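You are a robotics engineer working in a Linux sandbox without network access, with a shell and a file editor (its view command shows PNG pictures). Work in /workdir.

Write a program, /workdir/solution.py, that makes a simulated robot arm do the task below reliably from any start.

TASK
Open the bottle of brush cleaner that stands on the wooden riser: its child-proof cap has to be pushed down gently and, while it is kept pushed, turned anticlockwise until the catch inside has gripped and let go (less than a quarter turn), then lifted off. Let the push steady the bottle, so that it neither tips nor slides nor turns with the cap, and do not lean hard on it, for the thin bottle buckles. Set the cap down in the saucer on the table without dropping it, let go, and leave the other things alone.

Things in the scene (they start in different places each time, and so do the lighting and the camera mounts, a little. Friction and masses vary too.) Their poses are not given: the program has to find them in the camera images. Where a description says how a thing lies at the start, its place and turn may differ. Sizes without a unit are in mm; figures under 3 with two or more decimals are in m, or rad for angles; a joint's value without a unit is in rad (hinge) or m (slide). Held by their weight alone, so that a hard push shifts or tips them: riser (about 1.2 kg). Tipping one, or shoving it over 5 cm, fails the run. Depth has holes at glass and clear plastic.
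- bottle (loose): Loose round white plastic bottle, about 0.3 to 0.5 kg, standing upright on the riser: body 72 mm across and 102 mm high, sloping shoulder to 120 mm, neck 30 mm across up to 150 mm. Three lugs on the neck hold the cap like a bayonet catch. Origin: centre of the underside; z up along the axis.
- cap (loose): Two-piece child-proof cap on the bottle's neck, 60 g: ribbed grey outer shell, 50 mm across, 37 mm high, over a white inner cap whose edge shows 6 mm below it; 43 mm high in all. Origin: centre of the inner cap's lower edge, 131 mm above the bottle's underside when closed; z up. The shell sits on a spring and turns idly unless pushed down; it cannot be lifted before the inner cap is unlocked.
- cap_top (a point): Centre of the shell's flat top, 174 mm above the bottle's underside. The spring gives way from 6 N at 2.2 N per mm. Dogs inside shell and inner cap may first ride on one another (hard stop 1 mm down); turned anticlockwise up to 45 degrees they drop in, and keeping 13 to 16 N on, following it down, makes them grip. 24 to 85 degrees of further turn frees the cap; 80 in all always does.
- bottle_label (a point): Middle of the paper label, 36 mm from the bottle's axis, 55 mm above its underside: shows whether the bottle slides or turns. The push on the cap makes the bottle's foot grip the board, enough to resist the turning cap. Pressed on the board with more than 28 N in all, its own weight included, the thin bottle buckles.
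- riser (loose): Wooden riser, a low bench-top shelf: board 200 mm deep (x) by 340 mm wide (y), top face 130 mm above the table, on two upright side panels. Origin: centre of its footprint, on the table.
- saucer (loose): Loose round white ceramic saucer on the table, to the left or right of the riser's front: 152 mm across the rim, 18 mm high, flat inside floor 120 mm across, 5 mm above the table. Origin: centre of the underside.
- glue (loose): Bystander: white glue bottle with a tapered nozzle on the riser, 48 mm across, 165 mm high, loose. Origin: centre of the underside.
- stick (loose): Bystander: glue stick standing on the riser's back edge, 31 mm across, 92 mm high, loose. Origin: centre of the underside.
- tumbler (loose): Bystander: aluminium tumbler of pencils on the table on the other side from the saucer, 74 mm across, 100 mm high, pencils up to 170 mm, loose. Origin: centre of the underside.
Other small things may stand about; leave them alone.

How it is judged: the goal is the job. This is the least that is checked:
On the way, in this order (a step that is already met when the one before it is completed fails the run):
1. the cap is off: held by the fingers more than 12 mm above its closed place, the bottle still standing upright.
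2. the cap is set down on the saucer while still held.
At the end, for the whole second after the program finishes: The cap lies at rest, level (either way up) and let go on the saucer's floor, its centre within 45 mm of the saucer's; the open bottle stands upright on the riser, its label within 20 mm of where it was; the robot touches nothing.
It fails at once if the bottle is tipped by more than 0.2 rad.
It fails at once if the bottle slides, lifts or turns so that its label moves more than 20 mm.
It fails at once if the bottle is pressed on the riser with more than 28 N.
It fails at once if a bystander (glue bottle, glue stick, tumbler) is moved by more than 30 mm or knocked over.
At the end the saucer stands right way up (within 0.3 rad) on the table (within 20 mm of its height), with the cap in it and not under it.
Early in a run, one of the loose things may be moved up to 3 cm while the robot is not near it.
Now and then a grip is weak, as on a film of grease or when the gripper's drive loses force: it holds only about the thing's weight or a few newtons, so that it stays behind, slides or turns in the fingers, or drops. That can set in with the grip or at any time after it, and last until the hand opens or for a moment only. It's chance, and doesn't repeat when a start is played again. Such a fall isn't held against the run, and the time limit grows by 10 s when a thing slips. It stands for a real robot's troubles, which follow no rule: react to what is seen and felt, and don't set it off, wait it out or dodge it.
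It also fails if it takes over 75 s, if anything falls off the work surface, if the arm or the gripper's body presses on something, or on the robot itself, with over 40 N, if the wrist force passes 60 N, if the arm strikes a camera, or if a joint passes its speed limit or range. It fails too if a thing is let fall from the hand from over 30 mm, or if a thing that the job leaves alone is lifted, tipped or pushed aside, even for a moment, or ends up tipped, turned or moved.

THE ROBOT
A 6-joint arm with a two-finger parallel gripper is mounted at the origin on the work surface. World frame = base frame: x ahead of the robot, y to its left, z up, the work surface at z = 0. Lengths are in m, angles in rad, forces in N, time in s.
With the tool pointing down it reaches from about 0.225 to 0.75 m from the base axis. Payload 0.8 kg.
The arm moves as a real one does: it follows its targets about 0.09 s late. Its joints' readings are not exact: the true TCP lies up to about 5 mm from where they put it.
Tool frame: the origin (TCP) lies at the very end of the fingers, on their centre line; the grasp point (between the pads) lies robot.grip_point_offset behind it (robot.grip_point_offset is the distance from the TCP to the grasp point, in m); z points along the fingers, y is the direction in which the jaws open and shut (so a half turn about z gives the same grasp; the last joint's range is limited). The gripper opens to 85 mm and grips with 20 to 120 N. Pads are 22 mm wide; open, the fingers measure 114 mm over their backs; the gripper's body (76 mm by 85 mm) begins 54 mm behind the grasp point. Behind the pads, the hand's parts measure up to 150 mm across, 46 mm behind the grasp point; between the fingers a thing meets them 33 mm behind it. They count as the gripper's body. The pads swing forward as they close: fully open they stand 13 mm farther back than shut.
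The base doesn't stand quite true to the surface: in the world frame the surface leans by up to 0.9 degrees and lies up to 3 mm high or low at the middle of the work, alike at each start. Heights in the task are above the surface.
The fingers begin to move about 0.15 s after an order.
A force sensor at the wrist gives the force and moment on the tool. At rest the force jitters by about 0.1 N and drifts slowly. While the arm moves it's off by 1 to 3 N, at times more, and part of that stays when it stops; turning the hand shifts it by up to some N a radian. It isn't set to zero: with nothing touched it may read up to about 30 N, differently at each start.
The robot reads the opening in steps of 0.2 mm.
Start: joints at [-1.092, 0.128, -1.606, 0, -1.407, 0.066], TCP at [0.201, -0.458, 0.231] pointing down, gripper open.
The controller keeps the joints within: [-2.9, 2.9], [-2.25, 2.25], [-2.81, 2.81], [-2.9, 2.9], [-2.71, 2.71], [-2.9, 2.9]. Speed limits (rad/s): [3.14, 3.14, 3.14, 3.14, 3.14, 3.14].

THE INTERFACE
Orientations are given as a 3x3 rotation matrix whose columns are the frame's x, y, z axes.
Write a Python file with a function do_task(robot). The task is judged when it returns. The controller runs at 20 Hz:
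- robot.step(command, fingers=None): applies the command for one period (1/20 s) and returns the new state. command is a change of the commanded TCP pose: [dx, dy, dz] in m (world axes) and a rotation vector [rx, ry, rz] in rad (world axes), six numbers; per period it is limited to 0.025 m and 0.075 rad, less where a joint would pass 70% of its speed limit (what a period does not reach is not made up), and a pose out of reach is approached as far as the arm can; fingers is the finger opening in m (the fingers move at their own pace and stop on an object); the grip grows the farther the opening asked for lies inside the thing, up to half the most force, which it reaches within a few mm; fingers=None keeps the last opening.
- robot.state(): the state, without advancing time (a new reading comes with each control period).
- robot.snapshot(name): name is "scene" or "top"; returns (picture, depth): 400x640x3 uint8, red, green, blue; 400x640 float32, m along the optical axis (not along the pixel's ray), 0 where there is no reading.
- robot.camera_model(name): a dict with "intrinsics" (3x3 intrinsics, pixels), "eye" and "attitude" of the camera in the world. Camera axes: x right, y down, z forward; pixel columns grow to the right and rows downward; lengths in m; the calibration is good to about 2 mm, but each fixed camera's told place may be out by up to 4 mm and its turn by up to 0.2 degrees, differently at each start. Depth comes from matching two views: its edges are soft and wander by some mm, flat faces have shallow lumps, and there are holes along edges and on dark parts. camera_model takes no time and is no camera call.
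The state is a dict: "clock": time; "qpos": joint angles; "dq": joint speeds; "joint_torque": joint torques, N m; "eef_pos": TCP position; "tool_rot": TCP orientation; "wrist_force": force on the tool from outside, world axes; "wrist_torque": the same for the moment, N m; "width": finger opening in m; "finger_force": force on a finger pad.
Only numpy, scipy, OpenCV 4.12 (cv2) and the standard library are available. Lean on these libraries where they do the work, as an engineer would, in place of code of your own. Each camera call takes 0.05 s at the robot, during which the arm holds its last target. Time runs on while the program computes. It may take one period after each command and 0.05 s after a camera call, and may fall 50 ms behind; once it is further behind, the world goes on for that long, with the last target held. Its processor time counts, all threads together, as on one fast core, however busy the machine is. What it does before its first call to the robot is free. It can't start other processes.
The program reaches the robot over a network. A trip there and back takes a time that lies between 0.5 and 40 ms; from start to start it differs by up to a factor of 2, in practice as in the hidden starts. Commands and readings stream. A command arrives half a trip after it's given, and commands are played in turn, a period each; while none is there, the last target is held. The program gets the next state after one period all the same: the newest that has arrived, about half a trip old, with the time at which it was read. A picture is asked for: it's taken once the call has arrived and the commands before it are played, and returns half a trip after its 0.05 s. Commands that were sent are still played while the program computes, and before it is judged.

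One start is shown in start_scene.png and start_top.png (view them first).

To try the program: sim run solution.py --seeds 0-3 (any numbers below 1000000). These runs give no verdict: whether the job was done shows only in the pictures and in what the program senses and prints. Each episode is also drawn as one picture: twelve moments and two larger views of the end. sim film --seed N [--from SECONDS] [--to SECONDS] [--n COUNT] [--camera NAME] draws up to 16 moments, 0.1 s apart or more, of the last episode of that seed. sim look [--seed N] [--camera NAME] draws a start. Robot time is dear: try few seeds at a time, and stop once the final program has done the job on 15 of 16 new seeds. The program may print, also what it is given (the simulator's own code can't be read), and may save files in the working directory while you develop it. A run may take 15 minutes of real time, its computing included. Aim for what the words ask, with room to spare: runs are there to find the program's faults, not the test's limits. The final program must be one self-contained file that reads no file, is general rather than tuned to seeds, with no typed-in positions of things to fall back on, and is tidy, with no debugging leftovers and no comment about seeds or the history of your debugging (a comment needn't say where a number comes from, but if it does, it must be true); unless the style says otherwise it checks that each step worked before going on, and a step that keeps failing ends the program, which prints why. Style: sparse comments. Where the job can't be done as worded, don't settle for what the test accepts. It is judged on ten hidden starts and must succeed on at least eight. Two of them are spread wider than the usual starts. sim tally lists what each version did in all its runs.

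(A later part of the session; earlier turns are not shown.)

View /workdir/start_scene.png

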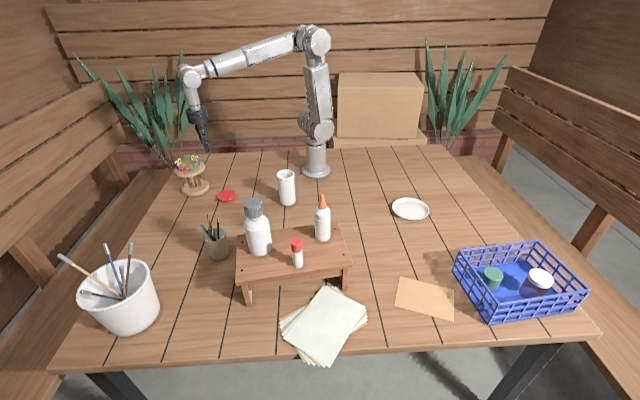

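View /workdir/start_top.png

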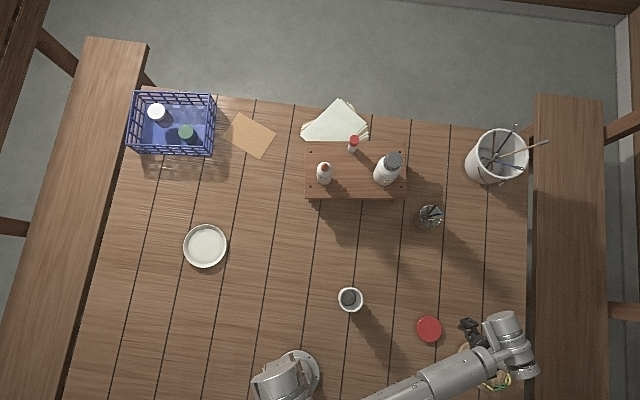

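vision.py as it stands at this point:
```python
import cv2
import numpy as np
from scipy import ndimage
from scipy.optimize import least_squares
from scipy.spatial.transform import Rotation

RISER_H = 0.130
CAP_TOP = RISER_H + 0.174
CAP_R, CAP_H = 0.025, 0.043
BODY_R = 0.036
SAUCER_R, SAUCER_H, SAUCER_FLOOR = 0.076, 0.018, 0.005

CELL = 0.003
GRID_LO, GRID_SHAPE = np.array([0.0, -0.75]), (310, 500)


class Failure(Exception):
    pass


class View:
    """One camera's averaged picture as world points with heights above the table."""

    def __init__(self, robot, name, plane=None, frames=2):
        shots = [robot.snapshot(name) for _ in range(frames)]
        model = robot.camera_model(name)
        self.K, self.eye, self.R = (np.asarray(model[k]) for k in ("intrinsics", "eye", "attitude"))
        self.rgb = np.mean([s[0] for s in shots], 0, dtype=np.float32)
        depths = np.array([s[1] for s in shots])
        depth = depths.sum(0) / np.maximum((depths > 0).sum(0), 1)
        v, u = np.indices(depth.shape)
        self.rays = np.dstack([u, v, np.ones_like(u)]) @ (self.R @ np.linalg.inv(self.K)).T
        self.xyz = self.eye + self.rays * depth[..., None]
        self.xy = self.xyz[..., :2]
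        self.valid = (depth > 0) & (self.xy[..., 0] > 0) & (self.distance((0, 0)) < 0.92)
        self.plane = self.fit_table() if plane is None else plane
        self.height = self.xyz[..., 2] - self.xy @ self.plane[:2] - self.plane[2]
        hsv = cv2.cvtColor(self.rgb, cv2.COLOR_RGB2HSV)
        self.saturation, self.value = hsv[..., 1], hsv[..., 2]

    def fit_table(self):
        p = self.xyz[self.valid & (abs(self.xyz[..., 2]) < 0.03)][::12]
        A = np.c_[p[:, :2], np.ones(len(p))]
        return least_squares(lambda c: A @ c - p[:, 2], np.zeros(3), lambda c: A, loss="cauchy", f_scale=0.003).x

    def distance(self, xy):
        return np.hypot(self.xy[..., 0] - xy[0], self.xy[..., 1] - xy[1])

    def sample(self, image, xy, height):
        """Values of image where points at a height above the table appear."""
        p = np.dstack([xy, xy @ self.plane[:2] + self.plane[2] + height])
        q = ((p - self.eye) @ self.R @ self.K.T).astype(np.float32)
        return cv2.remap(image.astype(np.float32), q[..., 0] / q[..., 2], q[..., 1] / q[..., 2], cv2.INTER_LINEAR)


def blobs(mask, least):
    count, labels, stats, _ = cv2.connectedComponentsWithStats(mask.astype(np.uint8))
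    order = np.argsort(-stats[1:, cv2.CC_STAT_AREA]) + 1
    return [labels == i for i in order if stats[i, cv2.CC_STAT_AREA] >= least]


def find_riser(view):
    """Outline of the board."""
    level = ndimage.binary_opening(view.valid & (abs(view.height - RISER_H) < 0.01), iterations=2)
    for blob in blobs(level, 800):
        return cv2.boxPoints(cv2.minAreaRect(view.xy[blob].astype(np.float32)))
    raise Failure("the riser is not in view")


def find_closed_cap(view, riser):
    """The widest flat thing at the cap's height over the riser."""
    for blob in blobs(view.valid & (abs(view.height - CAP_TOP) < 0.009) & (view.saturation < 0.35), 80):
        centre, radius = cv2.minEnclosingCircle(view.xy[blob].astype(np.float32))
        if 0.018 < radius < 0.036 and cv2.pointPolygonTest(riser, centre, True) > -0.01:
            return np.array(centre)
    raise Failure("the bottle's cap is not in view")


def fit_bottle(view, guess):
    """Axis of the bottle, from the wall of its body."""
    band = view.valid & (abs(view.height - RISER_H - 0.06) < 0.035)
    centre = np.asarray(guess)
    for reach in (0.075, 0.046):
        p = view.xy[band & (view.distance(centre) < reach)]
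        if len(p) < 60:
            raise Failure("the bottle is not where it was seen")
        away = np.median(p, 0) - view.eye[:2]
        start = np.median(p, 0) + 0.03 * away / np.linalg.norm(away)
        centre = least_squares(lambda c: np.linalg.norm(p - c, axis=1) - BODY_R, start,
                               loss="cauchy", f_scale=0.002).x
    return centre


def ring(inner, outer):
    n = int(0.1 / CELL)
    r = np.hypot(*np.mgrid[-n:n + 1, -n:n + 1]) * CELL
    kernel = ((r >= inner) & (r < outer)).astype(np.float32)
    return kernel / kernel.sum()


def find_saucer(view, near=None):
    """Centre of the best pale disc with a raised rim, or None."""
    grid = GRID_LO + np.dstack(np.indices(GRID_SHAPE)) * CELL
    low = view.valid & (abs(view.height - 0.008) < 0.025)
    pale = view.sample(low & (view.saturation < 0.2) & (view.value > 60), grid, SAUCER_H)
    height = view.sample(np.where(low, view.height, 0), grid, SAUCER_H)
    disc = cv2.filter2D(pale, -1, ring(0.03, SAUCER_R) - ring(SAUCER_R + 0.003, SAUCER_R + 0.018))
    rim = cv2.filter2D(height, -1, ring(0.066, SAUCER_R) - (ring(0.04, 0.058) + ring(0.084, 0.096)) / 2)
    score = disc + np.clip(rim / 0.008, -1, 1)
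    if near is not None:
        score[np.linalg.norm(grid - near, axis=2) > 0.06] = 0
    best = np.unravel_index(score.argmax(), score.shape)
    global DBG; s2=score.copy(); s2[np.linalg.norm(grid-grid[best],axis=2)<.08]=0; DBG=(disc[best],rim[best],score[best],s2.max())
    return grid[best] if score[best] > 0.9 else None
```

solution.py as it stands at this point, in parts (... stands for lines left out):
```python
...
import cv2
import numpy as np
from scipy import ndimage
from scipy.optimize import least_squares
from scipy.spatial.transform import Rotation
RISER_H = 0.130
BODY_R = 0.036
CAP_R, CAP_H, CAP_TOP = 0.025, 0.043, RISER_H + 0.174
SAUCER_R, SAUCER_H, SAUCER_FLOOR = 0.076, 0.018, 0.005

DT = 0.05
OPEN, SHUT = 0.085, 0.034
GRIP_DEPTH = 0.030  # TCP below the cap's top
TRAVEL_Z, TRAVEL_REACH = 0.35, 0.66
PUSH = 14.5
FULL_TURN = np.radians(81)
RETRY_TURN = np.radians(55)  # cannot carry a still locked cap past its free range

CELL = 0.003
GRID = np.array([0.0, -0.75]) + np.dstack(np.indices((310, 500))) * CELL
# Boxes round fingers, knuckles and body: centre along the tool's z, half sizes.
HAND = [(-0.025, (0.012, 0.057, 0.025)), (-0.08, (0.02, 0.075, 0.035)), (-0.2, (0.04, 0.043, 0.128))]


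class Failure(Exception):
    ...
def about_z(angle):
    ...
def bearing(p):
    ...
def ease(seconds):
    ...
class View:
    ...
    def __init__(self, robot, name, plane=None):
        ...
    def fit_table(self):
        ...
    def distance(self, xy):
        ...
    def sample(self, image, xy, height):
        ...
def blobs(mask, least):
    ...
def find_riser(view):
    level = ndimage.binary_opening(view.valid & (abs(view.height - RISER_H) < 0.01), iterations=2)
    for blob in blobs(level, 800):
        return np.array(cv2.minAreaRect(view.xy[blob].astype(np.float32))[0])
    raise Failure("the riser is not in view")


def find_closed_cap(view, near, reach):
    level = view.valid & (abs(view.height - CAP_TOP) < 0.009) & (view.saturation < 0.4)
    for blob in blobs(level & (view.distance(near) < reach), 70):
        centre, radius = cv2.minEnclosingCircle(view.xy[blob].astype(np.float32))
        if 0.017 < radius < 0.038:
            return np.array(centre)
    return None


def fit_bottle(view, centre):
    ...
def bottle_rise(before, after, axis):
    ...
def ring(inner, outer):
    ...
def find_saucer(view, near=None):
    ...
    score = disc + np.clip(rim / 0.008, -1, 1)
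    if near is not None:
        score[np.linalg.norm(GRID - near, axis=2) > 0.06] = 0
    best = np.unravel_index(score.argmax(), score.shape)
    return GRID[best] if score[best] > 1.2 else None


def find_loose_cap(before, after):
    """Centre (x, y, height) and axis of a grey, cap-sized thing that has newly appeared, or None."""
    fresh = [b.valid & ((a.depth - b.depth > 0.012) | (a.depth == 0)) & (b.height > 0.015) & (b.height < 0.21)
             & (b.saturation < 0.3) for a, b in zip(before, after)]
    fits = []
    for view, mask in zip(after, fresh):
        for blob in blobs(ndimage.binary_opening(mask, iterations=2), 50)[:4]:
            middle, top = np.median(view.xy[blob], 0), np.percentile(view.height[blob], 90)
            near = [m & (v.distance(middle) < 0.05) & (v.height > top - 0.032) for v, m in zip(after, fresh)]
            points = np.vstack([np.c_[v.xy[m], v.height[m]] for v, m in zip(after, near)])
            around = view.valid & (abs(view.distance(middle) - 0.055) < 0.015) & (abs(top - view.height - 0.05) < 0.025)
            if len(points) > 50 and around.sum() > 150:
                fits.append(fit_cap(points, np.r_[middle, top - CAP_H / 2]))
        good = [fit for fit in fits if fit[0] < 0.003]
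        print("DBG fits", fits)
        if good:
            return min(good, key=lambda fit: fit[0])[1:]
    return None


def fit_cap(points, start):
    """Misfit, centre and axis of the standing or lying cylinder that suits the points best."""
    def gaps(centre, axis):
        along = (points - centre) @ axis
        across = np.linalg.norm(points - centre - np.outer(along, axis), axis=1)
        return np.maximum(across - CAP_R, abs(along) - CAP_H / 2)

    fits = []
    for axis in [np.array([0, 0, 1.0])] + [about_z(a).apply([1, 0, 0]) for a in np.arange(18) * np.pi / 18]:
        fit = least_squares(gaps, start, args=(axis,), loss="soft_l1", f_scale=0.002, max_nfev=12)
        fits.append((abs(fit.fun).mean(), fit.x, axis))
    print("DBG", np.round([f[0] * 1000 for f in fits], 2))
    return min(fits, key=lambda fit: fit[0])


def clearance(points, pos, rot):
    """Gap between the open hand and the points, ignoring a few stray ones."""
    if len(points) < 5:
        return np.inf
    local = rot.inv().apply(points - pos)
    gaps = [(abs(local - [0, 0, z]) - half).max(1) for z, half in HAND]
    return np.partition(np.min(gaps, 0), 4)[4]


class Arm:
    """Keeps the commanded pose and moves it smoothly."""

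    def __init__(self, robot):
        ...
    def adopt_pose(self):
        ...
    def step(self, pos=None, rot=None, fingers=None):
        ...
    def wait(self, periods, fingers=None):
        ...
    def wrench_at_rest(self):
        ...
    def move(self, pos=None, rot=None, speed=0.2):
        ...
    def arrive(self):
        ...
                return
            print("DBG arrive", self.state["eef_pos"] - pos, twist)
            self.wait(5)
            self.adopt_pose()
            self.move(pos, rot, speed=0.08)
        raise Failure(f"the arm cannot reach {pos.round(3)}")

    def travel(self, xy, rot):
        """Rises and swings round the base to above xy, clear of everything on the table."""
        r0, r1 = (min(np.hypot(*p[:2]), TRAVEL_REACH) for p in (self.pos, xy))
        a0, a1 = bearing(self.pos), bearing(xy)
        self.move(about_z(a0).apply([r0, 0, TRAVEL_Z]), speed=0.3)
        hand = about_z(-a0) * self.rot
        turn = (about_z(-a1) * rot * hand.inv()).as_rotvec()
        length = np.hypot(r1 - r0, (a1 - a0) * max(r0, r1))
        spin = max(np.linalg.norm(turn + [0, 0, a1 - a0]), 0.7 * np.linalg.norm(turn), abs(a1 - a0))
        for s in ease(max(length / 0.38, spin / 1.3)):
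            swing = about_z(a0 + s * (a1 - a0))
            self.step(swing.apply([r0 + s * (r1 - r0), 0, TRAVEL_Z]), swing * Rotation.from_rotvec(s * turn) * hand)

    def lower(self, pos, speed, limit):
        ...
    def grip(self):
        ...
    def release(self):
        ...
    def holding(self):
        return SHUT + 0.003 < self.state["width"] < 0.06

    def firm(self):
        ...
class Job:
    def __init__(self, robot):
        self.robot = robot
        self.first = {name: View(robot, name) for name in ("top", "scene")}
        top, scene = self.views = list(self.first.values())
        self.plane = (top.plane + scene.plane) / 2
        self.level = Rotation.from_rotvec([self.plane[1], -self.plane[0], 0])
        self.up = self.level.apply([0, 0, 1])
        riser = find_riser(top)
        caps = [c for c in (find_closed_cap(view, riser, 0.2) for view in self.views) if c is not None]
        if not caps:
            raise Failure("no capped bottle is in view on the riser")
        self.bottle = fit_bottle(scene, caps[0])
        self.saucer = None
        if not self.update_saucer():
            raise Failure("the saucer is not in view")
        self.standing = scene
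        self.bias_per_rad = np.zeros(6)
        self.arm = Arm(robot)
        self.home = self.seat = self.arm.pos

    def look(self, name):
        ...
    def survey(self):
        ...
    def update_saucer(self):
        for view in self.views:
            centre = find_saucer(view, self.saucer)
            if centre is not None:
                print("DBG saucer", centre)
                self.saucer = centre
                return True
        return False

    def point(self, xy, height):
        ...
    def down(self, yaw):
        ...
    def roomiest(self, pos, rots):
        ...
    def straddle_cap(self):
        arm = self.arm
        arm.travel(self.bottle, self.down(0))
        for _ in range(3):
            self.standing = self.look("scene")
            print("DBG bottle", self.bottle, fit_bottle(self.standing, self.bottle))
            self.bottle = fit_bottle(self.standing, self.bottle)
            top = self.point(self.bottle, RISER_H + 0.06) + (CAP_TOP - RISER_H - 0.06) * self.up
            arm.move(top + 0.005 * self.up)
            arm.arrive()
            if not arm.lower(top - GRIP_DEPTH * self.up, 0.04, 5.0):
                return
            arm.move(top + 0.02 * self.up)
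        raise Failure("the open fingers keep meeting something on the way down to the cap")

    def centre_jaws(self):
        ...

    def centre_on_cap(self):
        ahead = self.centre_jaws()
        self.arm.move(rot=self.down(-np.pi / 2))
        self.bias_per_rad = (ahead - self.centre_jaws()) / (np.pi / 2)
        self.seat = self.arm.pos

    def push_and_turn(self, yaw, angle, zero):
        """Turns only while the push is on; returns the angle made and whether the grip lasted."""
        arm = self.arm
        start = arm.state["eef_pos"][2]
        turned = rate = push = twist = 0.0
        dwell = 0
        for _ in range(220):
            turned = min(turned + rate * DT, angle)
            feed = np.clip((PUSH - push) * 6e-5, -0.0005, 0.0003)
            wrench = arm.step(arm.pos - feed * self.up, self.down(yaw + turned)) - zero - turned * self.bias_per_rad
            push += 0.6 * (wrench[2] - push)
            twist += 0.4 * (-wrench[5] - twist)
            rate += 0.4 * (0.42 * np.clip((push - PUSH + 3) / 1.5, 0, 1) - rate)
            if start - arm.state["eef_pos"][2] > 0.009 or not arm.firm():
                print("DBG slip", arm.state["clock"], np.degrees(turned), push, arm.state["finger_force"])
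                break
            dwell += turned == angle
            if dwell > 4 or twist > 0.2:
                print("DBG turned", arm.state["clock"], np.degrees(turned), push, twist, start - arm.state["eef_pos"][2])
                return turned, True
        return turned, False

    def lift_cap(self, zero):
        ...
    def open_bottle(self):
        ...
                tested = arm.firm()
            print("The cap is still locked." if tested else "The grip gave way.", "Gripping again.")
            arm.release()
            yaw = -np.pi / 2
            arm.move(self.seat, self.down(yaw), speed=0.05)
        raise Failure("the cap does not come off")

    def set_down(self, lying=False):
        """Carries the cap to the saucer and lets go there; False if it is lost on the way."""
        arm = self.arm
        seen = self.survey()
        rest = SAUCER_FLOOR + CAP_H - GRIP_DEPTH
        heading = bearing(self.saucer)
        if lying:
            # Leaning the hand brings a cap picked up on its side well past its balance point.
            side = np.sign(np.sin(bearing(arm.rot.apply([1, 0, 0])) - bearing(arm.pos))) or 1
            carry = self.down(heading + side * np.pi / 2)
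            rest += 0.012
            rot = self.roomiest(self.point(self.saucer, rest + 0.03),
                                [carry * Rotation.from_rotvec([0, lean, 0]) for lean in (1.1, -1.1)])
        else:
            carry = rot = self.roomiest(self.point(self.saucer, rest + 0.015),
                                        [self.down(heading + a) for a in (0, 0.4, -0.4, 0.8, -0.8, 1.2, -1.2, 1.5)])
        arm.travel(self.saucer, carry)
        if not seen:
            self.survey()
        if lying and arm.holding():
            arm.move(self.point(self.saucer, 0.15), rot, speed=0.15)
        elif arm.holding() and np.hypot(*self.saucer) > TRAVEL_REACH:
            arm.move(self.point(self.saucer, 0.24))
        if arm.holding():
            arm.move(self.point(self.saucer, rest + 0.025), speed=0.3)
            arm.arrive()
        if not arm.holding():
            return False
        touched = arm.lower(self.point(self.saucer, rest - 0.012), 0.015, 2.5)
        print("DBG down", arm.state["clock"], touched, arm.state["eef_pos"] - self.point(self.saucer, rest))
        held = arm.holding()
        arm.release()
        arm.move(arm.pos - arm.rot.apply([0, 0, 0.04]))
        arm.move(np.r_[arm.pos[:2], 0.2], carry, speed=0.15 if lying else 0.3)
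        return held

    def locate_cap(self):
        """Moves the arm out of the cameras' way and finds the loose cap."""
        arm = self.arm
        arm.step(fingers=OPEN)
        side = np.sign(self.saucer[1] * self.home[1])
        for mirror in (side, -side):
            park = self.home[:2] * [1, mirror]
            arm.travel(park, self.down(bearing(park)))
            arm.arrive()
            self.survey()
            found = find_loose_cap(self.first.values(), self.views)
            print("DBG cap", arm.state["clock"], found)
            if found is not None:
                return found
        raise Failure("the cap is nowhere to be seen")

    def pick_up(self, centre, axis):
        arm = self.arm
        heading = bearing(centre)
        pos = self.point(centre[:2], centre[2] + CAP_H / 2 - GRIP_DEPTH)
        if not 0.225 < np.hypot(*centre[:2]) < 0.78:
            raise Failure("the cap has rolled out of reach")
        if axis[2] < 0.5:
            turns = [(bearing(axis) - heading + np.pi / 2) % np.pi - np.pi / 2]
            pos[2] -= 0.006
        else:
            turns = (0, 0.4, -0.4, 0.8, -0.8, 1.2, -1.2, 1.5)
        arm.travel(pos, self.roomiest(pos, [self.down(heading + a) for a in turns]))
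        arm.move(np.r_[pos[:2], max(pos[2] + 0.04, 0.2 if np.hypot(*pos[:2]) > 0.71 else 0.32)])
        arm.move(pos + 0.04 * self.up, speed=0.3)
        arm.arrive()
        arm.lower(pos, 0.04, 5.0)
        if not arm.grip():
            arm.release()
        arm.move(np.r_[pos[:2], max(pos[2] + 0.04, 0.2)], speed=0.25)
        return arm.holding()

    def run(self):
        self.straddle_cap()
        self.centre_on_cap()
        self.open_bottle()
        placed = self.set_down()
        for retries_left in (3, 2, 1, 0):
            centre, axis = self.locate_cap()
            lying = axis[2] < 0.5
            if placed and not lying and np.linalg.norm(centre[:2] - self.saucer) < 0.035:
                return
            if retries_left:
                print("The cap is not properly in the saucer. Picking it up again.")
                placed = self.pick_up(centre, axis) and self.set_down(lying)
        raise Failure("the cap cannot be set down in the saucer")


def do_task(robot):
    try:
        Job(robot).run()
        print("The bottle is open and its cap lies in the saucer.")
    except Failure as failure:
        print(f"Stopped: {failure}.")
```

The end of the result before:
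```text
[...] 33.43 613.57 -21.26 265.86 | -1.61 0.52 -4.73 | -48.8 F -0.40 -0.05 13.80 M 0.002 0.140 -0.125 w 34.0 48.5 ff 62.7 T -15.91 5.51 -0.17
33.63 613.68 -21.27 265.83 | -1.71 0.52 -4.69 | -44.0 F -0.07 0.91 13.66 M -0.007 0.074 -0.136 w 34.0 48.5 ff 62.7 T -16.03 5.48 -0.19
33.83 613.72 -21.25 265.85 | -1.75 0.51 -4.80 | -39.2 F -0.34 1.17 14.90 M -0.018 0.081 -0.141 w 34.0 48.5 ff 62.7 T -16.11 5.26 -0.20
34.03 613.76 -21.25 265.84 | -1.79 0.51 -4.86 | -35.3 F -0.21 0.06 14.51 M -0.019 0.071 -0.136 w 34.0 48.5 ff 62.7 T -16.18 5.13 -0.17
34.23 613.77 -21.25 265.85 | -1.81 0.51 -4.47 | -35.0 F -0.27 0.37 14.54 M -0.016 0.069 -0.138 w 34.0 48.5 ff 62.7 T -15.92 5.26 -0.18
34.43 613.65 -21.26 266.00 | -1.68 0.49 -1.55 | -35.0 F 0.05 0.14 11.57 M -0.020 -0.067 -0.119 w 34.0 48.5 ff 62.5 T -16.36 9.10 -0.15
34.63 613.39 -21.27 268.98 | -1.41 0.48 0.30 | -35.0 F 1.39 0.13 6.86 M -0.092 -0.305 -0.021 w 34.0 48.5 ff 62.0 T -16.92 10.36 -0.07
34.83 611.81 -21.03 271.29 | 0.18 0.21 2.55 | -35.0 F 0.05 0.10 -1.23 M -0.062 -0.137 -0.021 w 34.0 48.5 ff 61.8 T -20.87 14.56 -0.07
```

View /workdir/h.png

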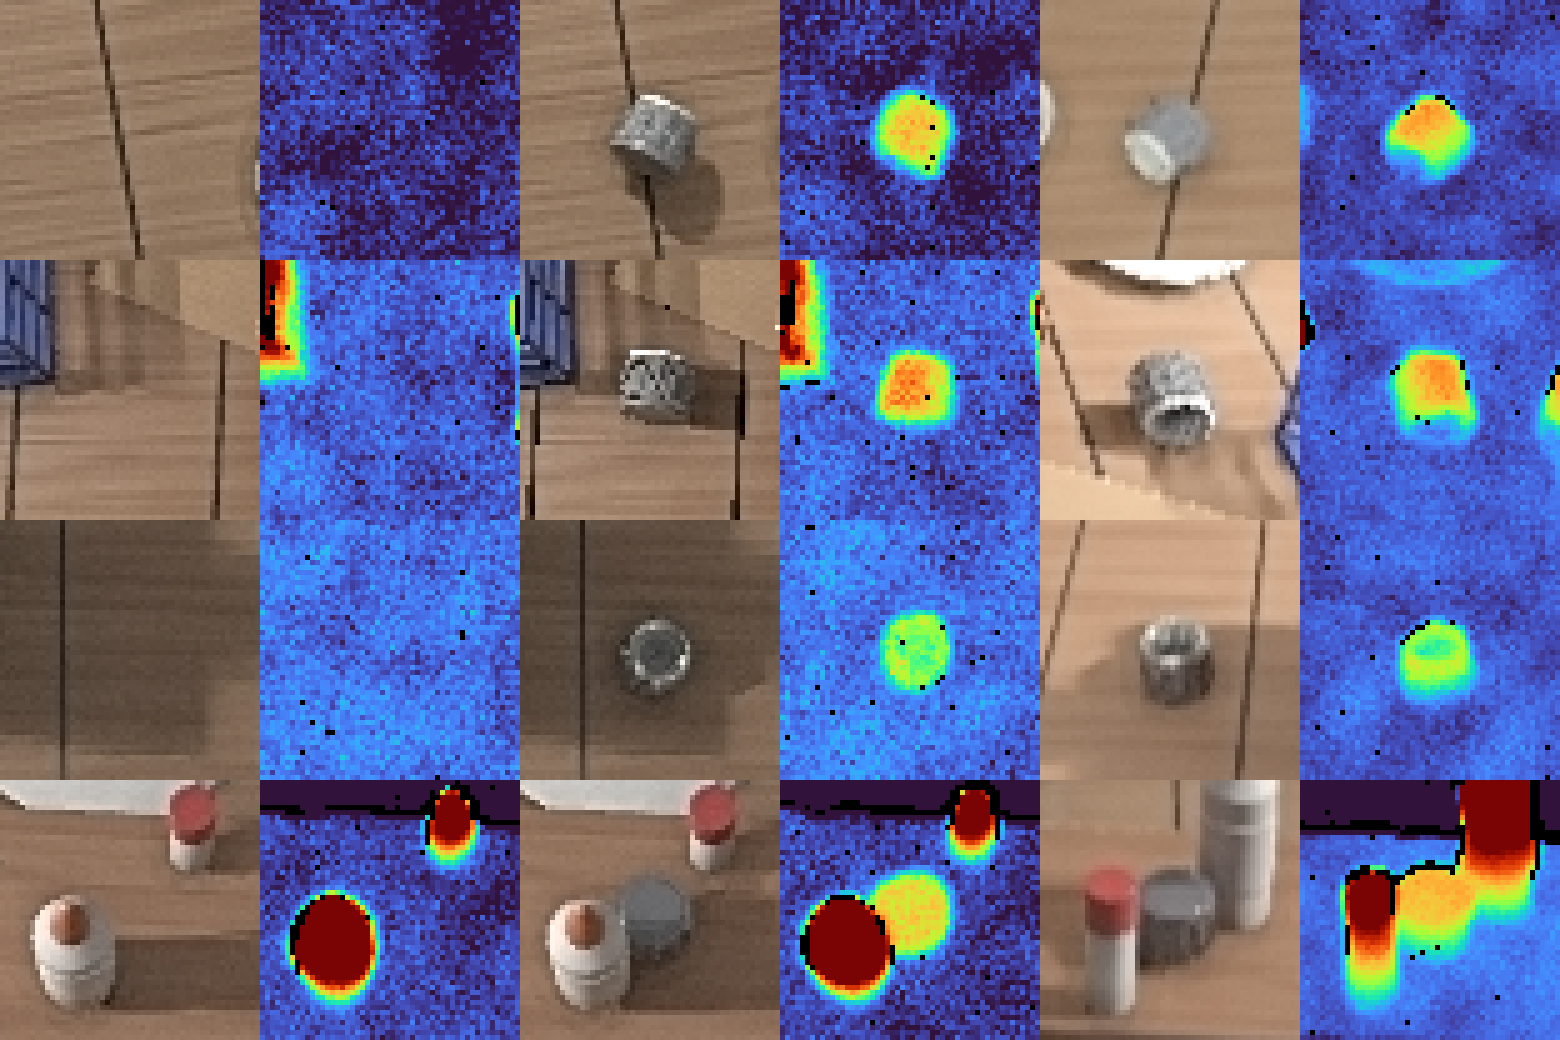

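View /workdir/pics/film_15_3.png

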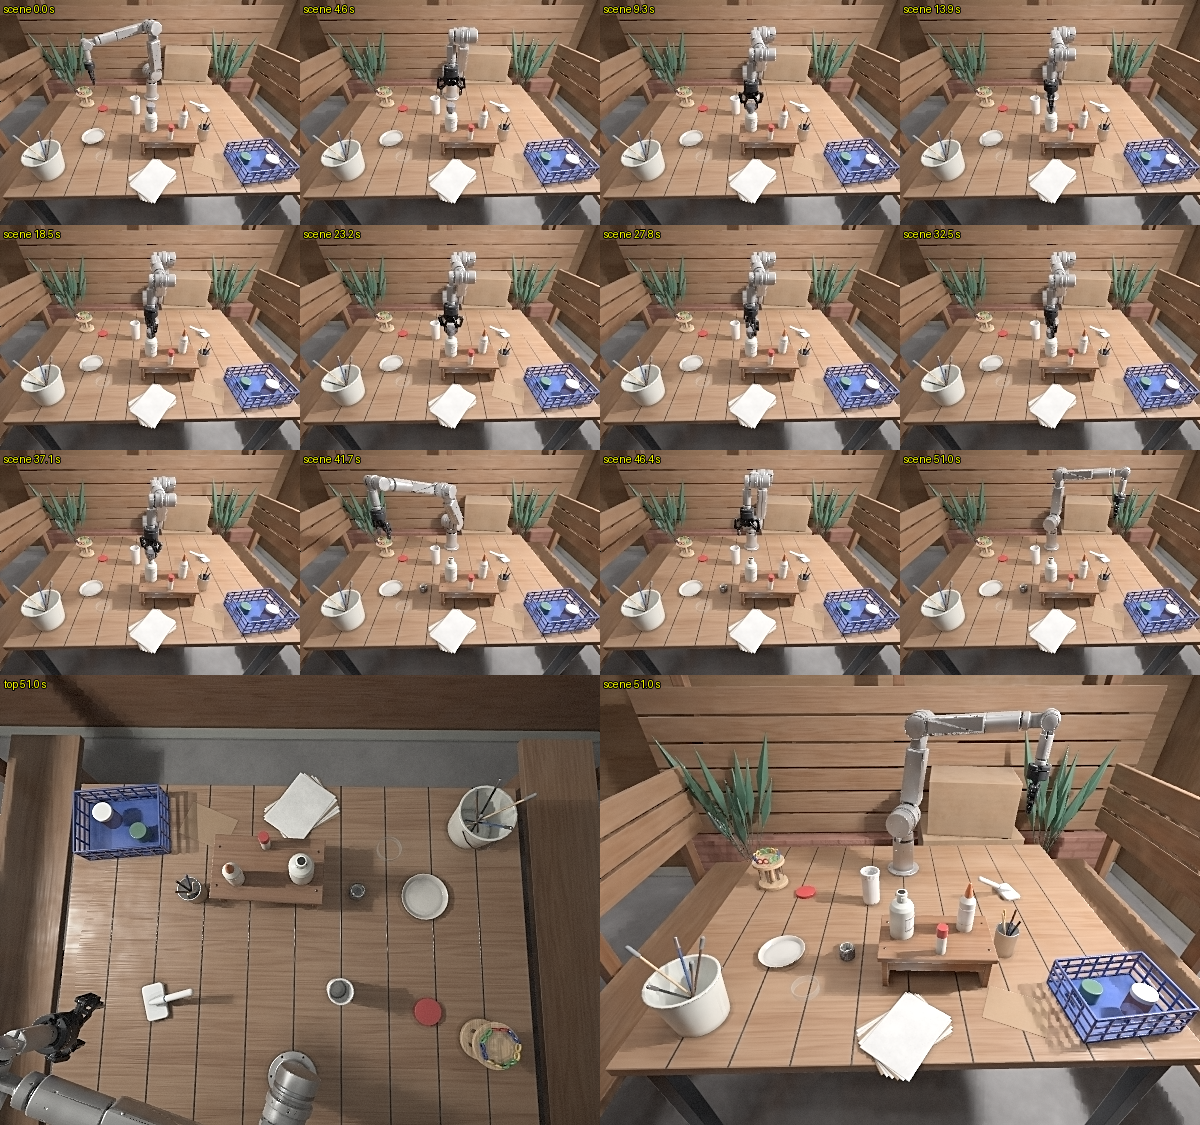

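```bash
cd /workdir; cat > lab.py <<'E'
import sys,pickle,numpy as np,cv2
from solution import *
class R:
    def __init__(s,S,M,i):s.S=S;s.M=M;s.i=i
    def snapshot(s,n):s.i+=1;assert s.S[s.i-1][0]==n;return s.S[s.i-1][2]
    def camera_model(s,n):return s.M[n]
def views(f):
    L,S,M=pickle.load(open(f,'rb'));r=R(S,M,0);a=[View(r,'top'),View(r,'scene')];r.i=len(S)-4
    return L,a,[View(r,'top',a[0].plane),View(r,'scene',a[1].plane)]
if __name__=='__main__':
  rows=[]
  for f in sys.argv[1:]:
    L,a,b=views(f);c=find_closed_cap(a[0],find_riser(a[0]),.2);o=[]
    print(f,'bottle moved mm',((fit_bottle(b[1],c)-fit_bottle(a[1],c))*1e3).round(1))
    for v in (a[0],b[0],a[1],b[1]):
        q=v.K@v.R.T@(np.r_[c,.2]-v.eye);u,w=(q[:2]/q[2]).astype(int);o.append(v.rgb[w-22:w+26,u-20:u+20,::-1])
    rows.append(cv2.resize(np.hstack(o),None,fx=5,fy=5,interpolation=cv2.INTER_CUBIC))
    yaw=np.array([np.degrees(bearing(s['tool_rot'][:,0])) for s in L]);mz=np.array([s['wrist_torque'][2] for s in L]);ff=np.array([s['finger_force'] for s in L]);t=np.array([s['clock'] for s in L])
    k=(ff==0)&(t>7)&(t<14);p=np.polyfit(yaw[k],mz[k],1);k=(ff>50)&(np.gradient(yaw)>.2)&(yaw<-9.5)
    print('  twist',((np.polyval(p,yaw)-mz)[k][::3]*1e3).round().astype(int).tolist())
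  if len(rows)%2:rows.append(rows[0]*0)
  cv2.imwrite('h.png',np.vstack([np.hstack(rows[i:i+2]) for i in range(0,len(rows),2)]).clip(0,255).astype('u1'))
E
python3 lab.py keep/l{318291,314353,343600,334651}.pkl keep2/l{318291,343600}.pkl
```

View /workdir/h.png

```text
keep/l318291.pkl bottle moved mm [-0.3  0.7]
  twist [8, 23, 26, 21, 37, 36, 37, 28, 23, 12, 18, 14, 11, 15, 20, 39, 51, 53, 48, 51, 57, 43, 45, 48, 35]
keep/l314353.pkl bottle moved mm [ 0.7 -0.4]
  twist [-8, 1, -10, -8, -11, -12, 13, 7, 19, 11, 17, 14, 12, 15, 14, 14, 18, 11, 13, 20, 21, 24, 25, 28]
keep/l343600.pkl bottle moved mm [ 0.4 -0.3]
  twist [11, 22, 25, 20, 22, -6, -6, -7, -18, -11, -11, -7, 25, 17, 15, 17, 19, 29, 28, 33, 34, 23, 34, 42, 40]
keep/l334651.pkl bottle moved mm [-0.4  0.2]
  twist [12, 22, 27, 28, 28, 31, 28, 26, 22, 32, 30, 30, 27, 29, 25, 20, 32, 34, 39, 37, 38, 40, 37, 38]
keep2/l318291.pkl bottle moved mm [-1.  -0.3]
  twist [5, 14, 26, 29, 37, 31, 14, 23, 28, 29, 28, -7, 5, 10, 9, 7, 22, 10, 49, 56, 56, 67, 67, 66, 67, 65]
keep2/l343600.pkl bottle moved mm [ 0.6 -0.5]
  twist [13, 19, 28, 23, 21, -18, -7, -10, -9, -1, -6, -4, 28, 16, 21, 18, 23, 21, 27, 28, 17, 26, 29, 31, 33, 4, 22, 21, 29, 36, 31, 27, 27, 24, 24, 24, 68, 109, 110, 106, 112, 104]
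```

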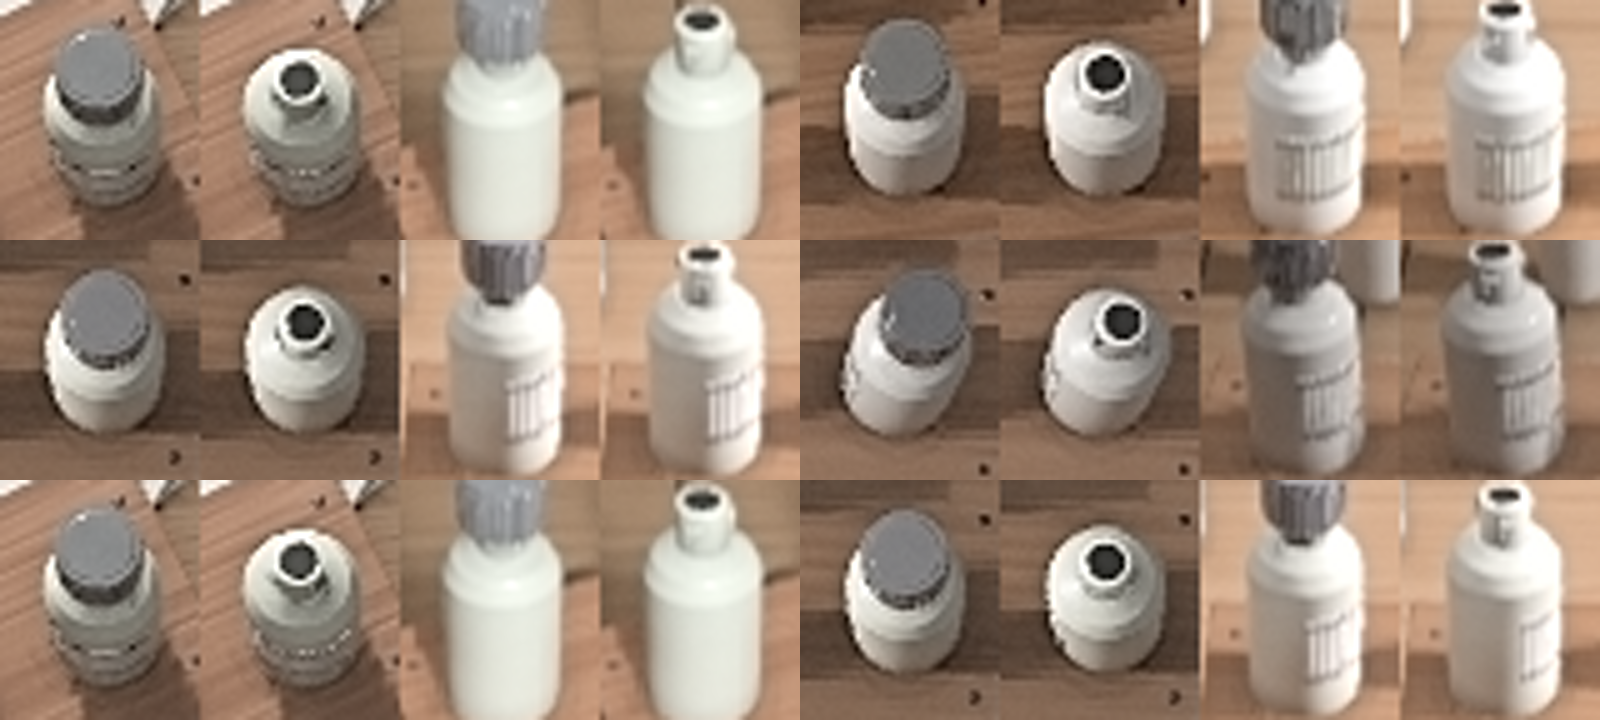

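```bash
cd /workdir; cat > ed.py <<'E'
s=open('solution.py').read()
def between(a,b,new):
    global s
    i=s.index(a);j=s.index(b,i);s=s[:i]+new+s[j:]
def rep(a,b):
    global s
    assert s.count(a)==1,a
    s=s.replace(a,b)
E
cat ed.py - > e.py <<'E'
between('def find_loose_cap','def clearance','''def find_loose_cap(before, after):
    """Centre (x, y, height) and axis of a grey, cap-sized thing that has newly appeared, or None."""
    fresh = [b.valid & ((a.depth - b.depth > 0.012) | (a.depth == 0) | (a.height > CAP_TOP))
             & (b.height > 0.015) & (b.height < 0.2) & (b.saturation < 0.3) for a, b in zip(before, after)]
    for old, view, mask in zip(before, after, fresh):
        fits = []
        for blob in blobs(ndimage.binary_opening(mask, iterations=2), 50)[:5]:
            middle, radius = cv2.minEnclosingCircle(view.xy[ndimage.binary_erosion(blob)].astype(np.float32))
            top = np.percentile(view.height[blob], 90)
            ground = view.valid & (abs(view.distance(middle) - 0.047) < 0.01) & (abs(top - view.height - 0.042) < 0.02)
            if not 0.012 < radius < 0.04 or ground.sum() < 60 or np.median(old.height[blob]) > CAP_TOP:
                continue
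            floor = np.median(view.height[ground])
            near = [m & (v.distance(middle) < 0.045) & (v.height > floor + 0.016) for v, m in zip(after, fresh)]
            points = np.vstack([np.c_[v.xy[m], v.height[m]] for v, m in zip(after, near)])
            print("DBG blob", np.round(middle, 3), round(radius, 4), round(top - floor, 4), blob.sum())
            if top - floor < 0.037:  # open side up: the thin rim is blurred away
                fits.append((0.003, np.r_[middle, floor + CAP_H / 2], UP))
            elif len(points) > 40:
                fits.append(fit_cap(points, middle, floor))
        if fits:
            return min(fits, key=lambda fit: fit[0])[1:]
    return None


def fit_cap(points, start, floor):
    """Misfit, centre and axis of the standing or lying cylinder that suits the points best."""
    def gaps(xy, height, axis):
        p = points - np.r_[xy, height]
        across = np.linalg.norm(p - np.outer(p @ axis, axis), axis=1)
        return np.maximum(across - CAP_R, abs(p @ axis) - CAP_H / 2)

    poses = [(floor + CAP_H / 2, UP)]
    poses += [(floor + CAP_R, about_z(a).apply([1, 0, 0])) for a in np.arange(24) * np.pi / 24]
    fits = []
    for height, axis in poses:
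        fit = least_squares(gaps, start, args=(height, axis), loss="soft_l1", f_scale=0.002, max_nfev=12)
        fits.append((abs(fit.fun).mean(), np.r_[fit.x, height], axis))
    print("DBG fit", round(fits[0][0] * 1000, 2), round(min(f[0] for f in fits[1:]) * 1000, 2))
    return min(fits, key=lambda fit: fit[0])


''')
rep(' | (a.height > CAP_TOP))\n',')\n')
rep(' or np.median(old.height[blob]) > CAP_TOP','')
rep('for old, view, mask in zip(before, after, fresh)','for view, mask in zip(after, fresh)')
rep('DT = 0.05\n','UP = np.array([0.0, 0.0, 1.0])\nDT = 0.05\n')
rep('np.radians(81)','np.radians(80)')
rep("# cannot carry a still locked cap past its free range\n","# cannot carry a still locked cap to its end stop\nEND_STOP_MOMENT = 0.09\nYAWS = (0, 0.3, -0.3, 0.6, -0.6, 0.9, -0.9, 1.2, -1.2, 1.5, -1.5)\n")
rep('def travel(self, xy, rot):\n        """Rises and swings round the base to above xy, clear of everything on the table."""','def travel(self, xy, rot, bow=0.0):\n        """Rises and swings round the base to above xy, bowing the path inwards by bow."""')
rep('length = np.hypot(r1 - r0, (a1','length = np.hypot(abs(r1 - r0) + 2 * bow, (a1')
rep('''            self.step(swing.apply([r0 + s * (r1 - r0), 0, TRAVEL_Z]), swing''','''            radius = r0 + s * (r1 - r0) - bow * np.sin(np.pi * s)
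            self.step(swing.apply([radius, 0, TRAVEL_Z]), swing''')
rep('return SHUT + 0.003 < self.state["width"] < 0.06','return SHUT + 0.003 < self.state["width"] < 0.07')
rep('''        riser = find_riser(top)
        caps = [c for c in (find_closed_cap(view, riser, 0.2)''','''        self.riser = find_riser(top)
        caps = [c for c in (find_closed_cap(view, self.riser)''')
rep('def find_closed_cap(view, near, reach):','def find_closed_cap(view, riser):')
rep('(view.distance(near) < reach), 70)','(view.distance(riser) < 0.2), 70)')
rep('''        self.arm = Arm(robot)
''','''        self.turned = 0.0
        self.locked = True
        self.arm = Arm(robot)
''')
rep('''            arm.move(top + 0.005 * self.up)''','''            arm.move(top + 0.008 * self.up)''')
between('    def push_and_turn','    def set_down','''    def push_and_turn(self, zero):
        """Turns only while the push is on; returns the angle made and whether the grip lasted."""
        arm = self.arm
        angle = max(FULL_TURN - self.turned, RETRY_TURN)
        start = arm.state["eef_pos"][2]
        turned = rate = push = twist = 0.0
        dwell = 0
        for _ in range(200):
            turned = min(turned + rate * DT, angle)
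            feed = np.clip((PUSH - push) * 6e-5, -0.0005, 0.0003)
            wrench = arm.step(arm.pos - feed * self.up, self.down(GRIP_YAW + turned))
            wrench -= zero + turned * self.bias_per_rad
            push += 0.6 * (wrench[2] - push)
            twist += 0.4 * (-wrench[5] - twist)
            rate += 0.4 * (TURN_RATE * np.clip((push - PUSH + 3) / 1.5, 0, 1) - rate)
            if start - arm.state["eef_pos"][2] > MOST_SINK or not arm.firm():
                print("DBG slip", arm.state["clock"], np.degrees(turned), push, arm.state["finger_force"])
                break
            dwell += turned == angle
            if dwell > 4 or (self.turned + turned > FULL_TURN + 0.1 and twist > END_STOP_MOMENT):
                print("DBG turned", np.round([arm.state["clock"], np.degrees(turned), push, twist, start - arm.state["eef_pos"][2]], 4))
                return turned, True
        return turned, False

    def lift_cap(self, zero):
        """Lifts in short stages; puts the cap back if the bottle follows or the grip gives way."""
        arm = self.arm
        for height in (0.006, 0.013, 0.022, 0.034):
            arm.move(self.seat + height * self.up, speed=0.03)
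            arm.wait(6 if height < 0.01 else 1)
            pull = zero[2] - arm.wait(3)[2]
            rise = bottle_rise(self.standing, self.look("scene"), self.bottle)
            print("DBG lift", arm.state["clock"], height, round(pull, 2), rise, round(arm.state["width"], 4), round(arm.state["finger_force"]))
            self.locked = pull > 2.5 if rise is None else rise > 0.0025
            if self.locked or not arm.firm():
                if arm.holding():
                    arm.lower(self.seat, 0.015, 4.0)
                return False
        return True

    def open_bottle(self):
        """True once the cap is clear of the neck in the fingers, False if it is no longer there."""
        arm = self.arm
        self.straddle_cap()
        self.centre_on_cap()
        for _ in range(5):
            zero = arm.wrench_at_rest()
            held = arm.grip()
            if arm.state["width"] < 2 * CAP_R - 0.008:
                arm.release()
                return False
            if held and self.locked:
                turned, held = self.push_and_turn(zero)
                zero += turned * self.bias_per_rad
                self.turned += turned
                self.locked = self.turned < LEAST_TURN or turned == 0
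            if held and self.lift_cap(zero):
                return True
            print("The cap is not off yet. Gripping it again.")
            arm.release()
            arm.move(self.seat, self.down(GRIP_YAW), speed=0.05)
        raise Failure("the cap does not come off")

''')
rep('self.arm.move(rot=self.down(-np.pi / 2))','self.arm.move(rot=self.down(GRIP_YAW))')
rep('(ahead - self.centre_jaws()) / (np.pi / 2)','(self.centre_jaws() - ahead) / GRIP_YAW')
rep('PUSH = 14.5\n','GRIP_YAW = -np.pi / 2\nPUSH = 14.5\nMOST_SINK = 0.009  # deeper than the spring gives: the pads are sliding\nTURN_RATE = 0.42\nLEAST_TURN = np.radians(20)\n')
s=s.replace('(0, 0.4, -0.4, 0.8, -0.8, 1.2, -1.2, 1.5)','YAWS')
rep('''        arm.travel(self.saucer, carry)
''','''        crosses_riser = (bearing(self.riser) - bearing(arm.pos)) * (bearing(self.riser) - heading) < 0
        arm.travel(self.saucer, carry, bow=0.15 if crosses_riser else 0.0)
''')
rep('rest + 0.025), speed=0.3','rest + 0.03), speed=0.3')
rep('''        """Moves the arm out of the cameras' way and finds the loose cap."""''','''        """Moves the arm out of the cameras' way; the cap's centre and axis, or None if on the bottle."""''')
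rep('''            found = find_loose_cap(''','''            scene = self.views[1]
            self.bottle = fit_bottle(scene, self.bottle)
            over_neck = (scene.distance(self.bottle) < 0.035) & (abs(scene.height - CAP_TOP - 0.01) < 0.02)
            if (scene.valid & over_neck).sum() > 60:
                return None
            found = find_loose_cap(''')
between('    def run(self)','def do_task','''    def run(self):
        placed = self.open_bottle() and self.set_down()
        for retries_left in (3, 2, 1, 0):
            cap = self.locate_cap()
            lying = cap is not None and cap[1][2] < 0.5
            if placed and cap is not None and not lying and np.linalg.norm(cap[0][:2] - self.saucer) < 0.035:
                return
            if retries_left:
                print("The cap is not properly in the saucer. Fetching it again.")
                placed = (self.open_bottle() if cap is None else self.pick_up(*cap)) and self.set_down(lying)
        raise Failure("the cap cannot be set down in the saucer")


''')
open('solution.py','w').write(s)
E
python3 e.py; python3 - <<'E'
from lab import *
for d in('keep','keep2'):
  for f in (318291,314353,343600,334651):
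    L,a,b=views(f'{d}/l{f}.pkl');print(d,f,find_loose_cap(a,b))
E
```

```text
DBG blob [ 0.534 -0.464] 0.0267 0.0444 222
DBG fit 2.42 3.52
keep 318291 (array([ 0.53738868, -0.46698624,  0.02557511]), array([0., 0., 1.]))
DBG blob [0.501 0.396] 0.0283 0.0435 223
DBG fit 2.06 3.48
keep 314353 (array([0.50149568, 0.39457137, 0.02737693]), array([0., 0., 1.]))
DBG blob [ 0.561 -0.425] 0.0252 0.0452 202
DBG fit 2.49 3.68
keep 343600 (array([ 0.56280283, -0.42308898,  0.02540359]), array([0., 0., 1.]))
DBG blob [0.625 0.284] 0.0265 0.0432 211
DBG fit 2.15 3.68
keep 334651 (array([0.62483776, 0.28404162, 0.02637252]), array([0., 0., 1.]))
DBG blob [ 0.565 -0.303] 0.0272 0.049 202
DBG fit 3.53 1.95
keep2 318291 (array([ 0.56725846, -0.30142984,  0.02470944]), array([-0.79335334,  0.60876143,  0.        ]))
DBG blob [0.693 0.356] 0.0268 0.0508 166
DBG fit 3.66 2.26
keep2 314353 (array([0.6854895 , 0.35612177, 0.02499233]), array([1., 0., 0.]))
DBG blob [ 0.579 -0.202] 0.0231 0.0294 158
keep2 343600 (array([ 0.57887888, -0.20249274,  0.02035509]), array([0., 0., 1.]))
DBG blob [ 0.664 -0.016] 0.0276 0.0447 200
DBG fit 1.5 3.11
keep2 334651 (array([ 0.66251063, -0.01509154,  0.1504247 ]), array([0., 0., 1.]))
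```

```bash
cd /workdir; cat ed.py - > e.py <<'E'
rep('LEAST_TURN = np.radians(20)\n','')
rep('''        self.turned = 0.0
        self.locked = True
''','''        self.turned, self.to_turn = 0.0, FULL_TURN
''')
rep('def push_and_turn(self, zero):','def push_and_turn(self, angle, zero):')
rep('        angle = max(FULL_TURN - self.turned, RETRY_TURN)\n','')
rep('''            self.locked = pull > 2.5 if rise is None else rise > 0.0025
            if self.locked or''','''            locked = pull > 2.5 if rise is None else rise > 0.0025
            if locked:
                self.to_turn = RETRY_TURN
            if locked or''')
rep('''held and self.locked:
                turned, held = self.push_and_turn(zero)''','''held and self.to_turn > 0:
                turned, held = self.push_and_turn(self.to_turn, zero)''')
rep('self.locked = self.turned < LEAST_TURN or turned == 0','self.to_turn = 0.0 if held else self.to_turn - turned')
open('solution.py','w').write(s)
E
python3 e.py; sed -i 's/yaw,angle/angle/' fault.py
(cat solution.py fault.py; echo "FAULTS={318291:dict(drop=2.0),314353:dict(turnslip=1.9,drop=2.6),343600:dict(liftslip=2.6,drop=1.8)}"; cat log.py) > t.py;  sim run t.py --seeds 1-3 | grep -v -e 'DBG saucer' -e 'DBG touch'
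```

```text
seed 1: ran (56.33 s, 0.57 s of it while the program computed)
  peaks (forces smoothed over 0.04 s; joint_speed as a share of its limit): {'wrist_N': 15.2, 'joint_speed': 0.47}
  printed:
    DBG bottle [ 0.66663335 -0.00556621] [ 0.66658737 -0.00535488]
    DBG turned [2.11083e+01 8.00000e+01 1.46480e+01 4.29000e-02 4.50000e-03]
    DBG lift 22.4583 0.006 0.58 0.0 0.0485 62
    DBG lift 23.3417 0.013 0.48 0.0 0.0485 62
    DBG lift 24.325 0.022 0.3 0.0 0.0485 62
    DBG lift 25.4583 0.034 0.69 0.0 0.0485 62
    DBG gaps [0.04 0.04 0.04 0.04 0.04 0.04 0.04 0.04 0.04 0.04 0.04]
    DBG blob [ 0.529 -0.45 ] 0.0285 0.0494 214
    DBG fit 3.32 2.02
    DBG cap 30.4583 (array([ 0.53335597, -0.45317788,  0.0301757 ]), array([-0.25881905,  0.96592583,  0.        ]))
    The cap is not properly in the saucer. Fetching it again.
    DBG gaps [0.]
    DBG gaps [ 0.008 -0.002]
    DBG down 48.4 True [ 0.00042189 -0.00030951  0.00141055]
    DBG blob [ 0.56 -0.45] 0.0266 0.0438 192
    DBG fit 2.32 3.61
    DBG cap 54.45 (array([ 0.56254918, -0.45088223,  0.02701709]), array([0., 0., 1.]))
    The bottle is open and its cap lies in the saucer.
    /workdir/data/l318291.pkl
seed 2: ran (57.42 s, 0.47 s of it while the program computed)
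  peaks (forces smoothed over 0.04 s; joint_speed as a share of its limit): {'wrist_N': 14.67, 'joint_speed': 0.39}
  printed:
    DBG bottle [ 0.62495405 -0.02560235] [ 0.62463747 -0.02483592]
    DBG slip 18.2333 16.854562195144993 10.132636638070515 2.6038495286286434
    The cap is not off yet. Gripping it again.
    DBG turned [2.53333e+01 6.31454e+01 1.46217e+01 2.39000e-02 4.40000e-03]
    DBG lift 26.6333 0.006 0.62 0.0 0.0482 62
    DBG lift 27.5 0.013 0.6 0.0 0.0482 62
    DBG lift 28.475 0.022 0.52 0.0 0.0482 62
    DBG lift 29.5917 0.034 0.43 0.0 0.0482 62
    DBG gaps [0.04 0.04 0.04 0.04 0.04 0.04 0.04 0.04 0.04 0.04 0.04]
    DBG blob [0.463 0.411] 0.0267 0.0457 217
    DBG fit 2.07 3.25
    DBG cap 34.9083 (array([0.46168294, 0.41213127, 0.02614219]), array([0., 0., 1.]))
    The cap is not properly in the saucer. Fetching it again.
    DBG gaps [0.014 0.011 0.01  0.014 0.005 0.022 0.003 0.013 0.003 0.004 0.004]
    DBG gaps [-0.006 -0.008 -0.005 -0.003 -0.006 -0.003 -0.004 -0.004 -0.004 -0.006
     -0.007]
    DBG down 50.75 True [ 4.48780112e-04 -7.23147075e-06 -1.76727648e-04]
    DBG blob [0.501 0.395] 0.0277 0.0424 229
    DBG fit 2.26 3.7
    DBG cap 55.6 (array([0.50167966, 0.39427198, 0.0274867 ]), array([0., 0., 1.]))
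    The bottle is open and its cap lies in the saucer.
    /workdir/data/l314353.pkl
seed 3: ran (64.32 s, 0.63 s of it while the program computed)
  peaks (forces smoothed over 0.04 s; joint_speed as a share of its limit): {'wrist_N': 14.89, 'joint_speed': 0.41}
  printed:
    DBG bottle [ 0.60983012 -0.01965441] [ 0.61076265 -0.01926582]
    DBG turned [2.11083e+01 8.00000e+01 1.45151e+01 2.51000e-02 4.60000e-03]
    DBG lift 22.4583 0.006 0.86 0.0 0.0485 62
    DBG lift 23.3417 0.013 0.88 0.0 0.0485 62
    DBG lift 24.325 0.022 0.26 0.0 0.049 15
    The cap is not off yet. Gripping it again.
    DBG lift 30.9667 0.006 0.7 0.0 0.0485 62
    DBG lift 31.85 0.013 0.68 0.0 0.0485 62
    DBG lift 32.8333 0.022 0.48 0.0 0.0485 62
    DBG lift 33.9667 0.034 0.75 0.0 0.0485 62
    DBG gaps [0.04 0.04 0.04 0.04 0.04 0.04 0.04 0.04 0.04 0.04 0.04]
    DBG blob [ 0.621 -0.296] 0.0256 0.0442 179
    DBG fit 1.92 3.22
    DBG cap 38.875 (array([ 0.62129315, -0.29389174,  0.02060205]), array([0., 0., 1.]))
    The cap is not properly in the saucer. Fetching it again.
    DBG gaps [0.006 0.007 0.005 0.012 0.009 0.02  0.008 0.026 0.02  0.02  0.022]
    DBG gaps [0.009 0.011 0.008 0.01  0.01  0.009 0.009 0.008 0.009 0.009 0.012]
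    DBG down 57.35 True [ 0.00047781 -0.00058594 -0.0008155 ]
    DBG blob [ 0.565 -0.429] 0.0267 0.0457 207
    DBG fit 2.58 3.35
    DBG cap 62.45 (array([ 0.56638861, -0.42531795,  0.02550092]), array([0., 0., 1.]))
    The bottle is open and its cap lies in the saucer.
    /workdir/data/l343600.pkl
seed 1 drawn, picture: /workdir/pics/film_18_1.png
seed 2 drawn, picture: /workdir/pics/film_18_2.png
seed 3 drawn, picture: /workdir/pics/film_18_3.png
3 run
```

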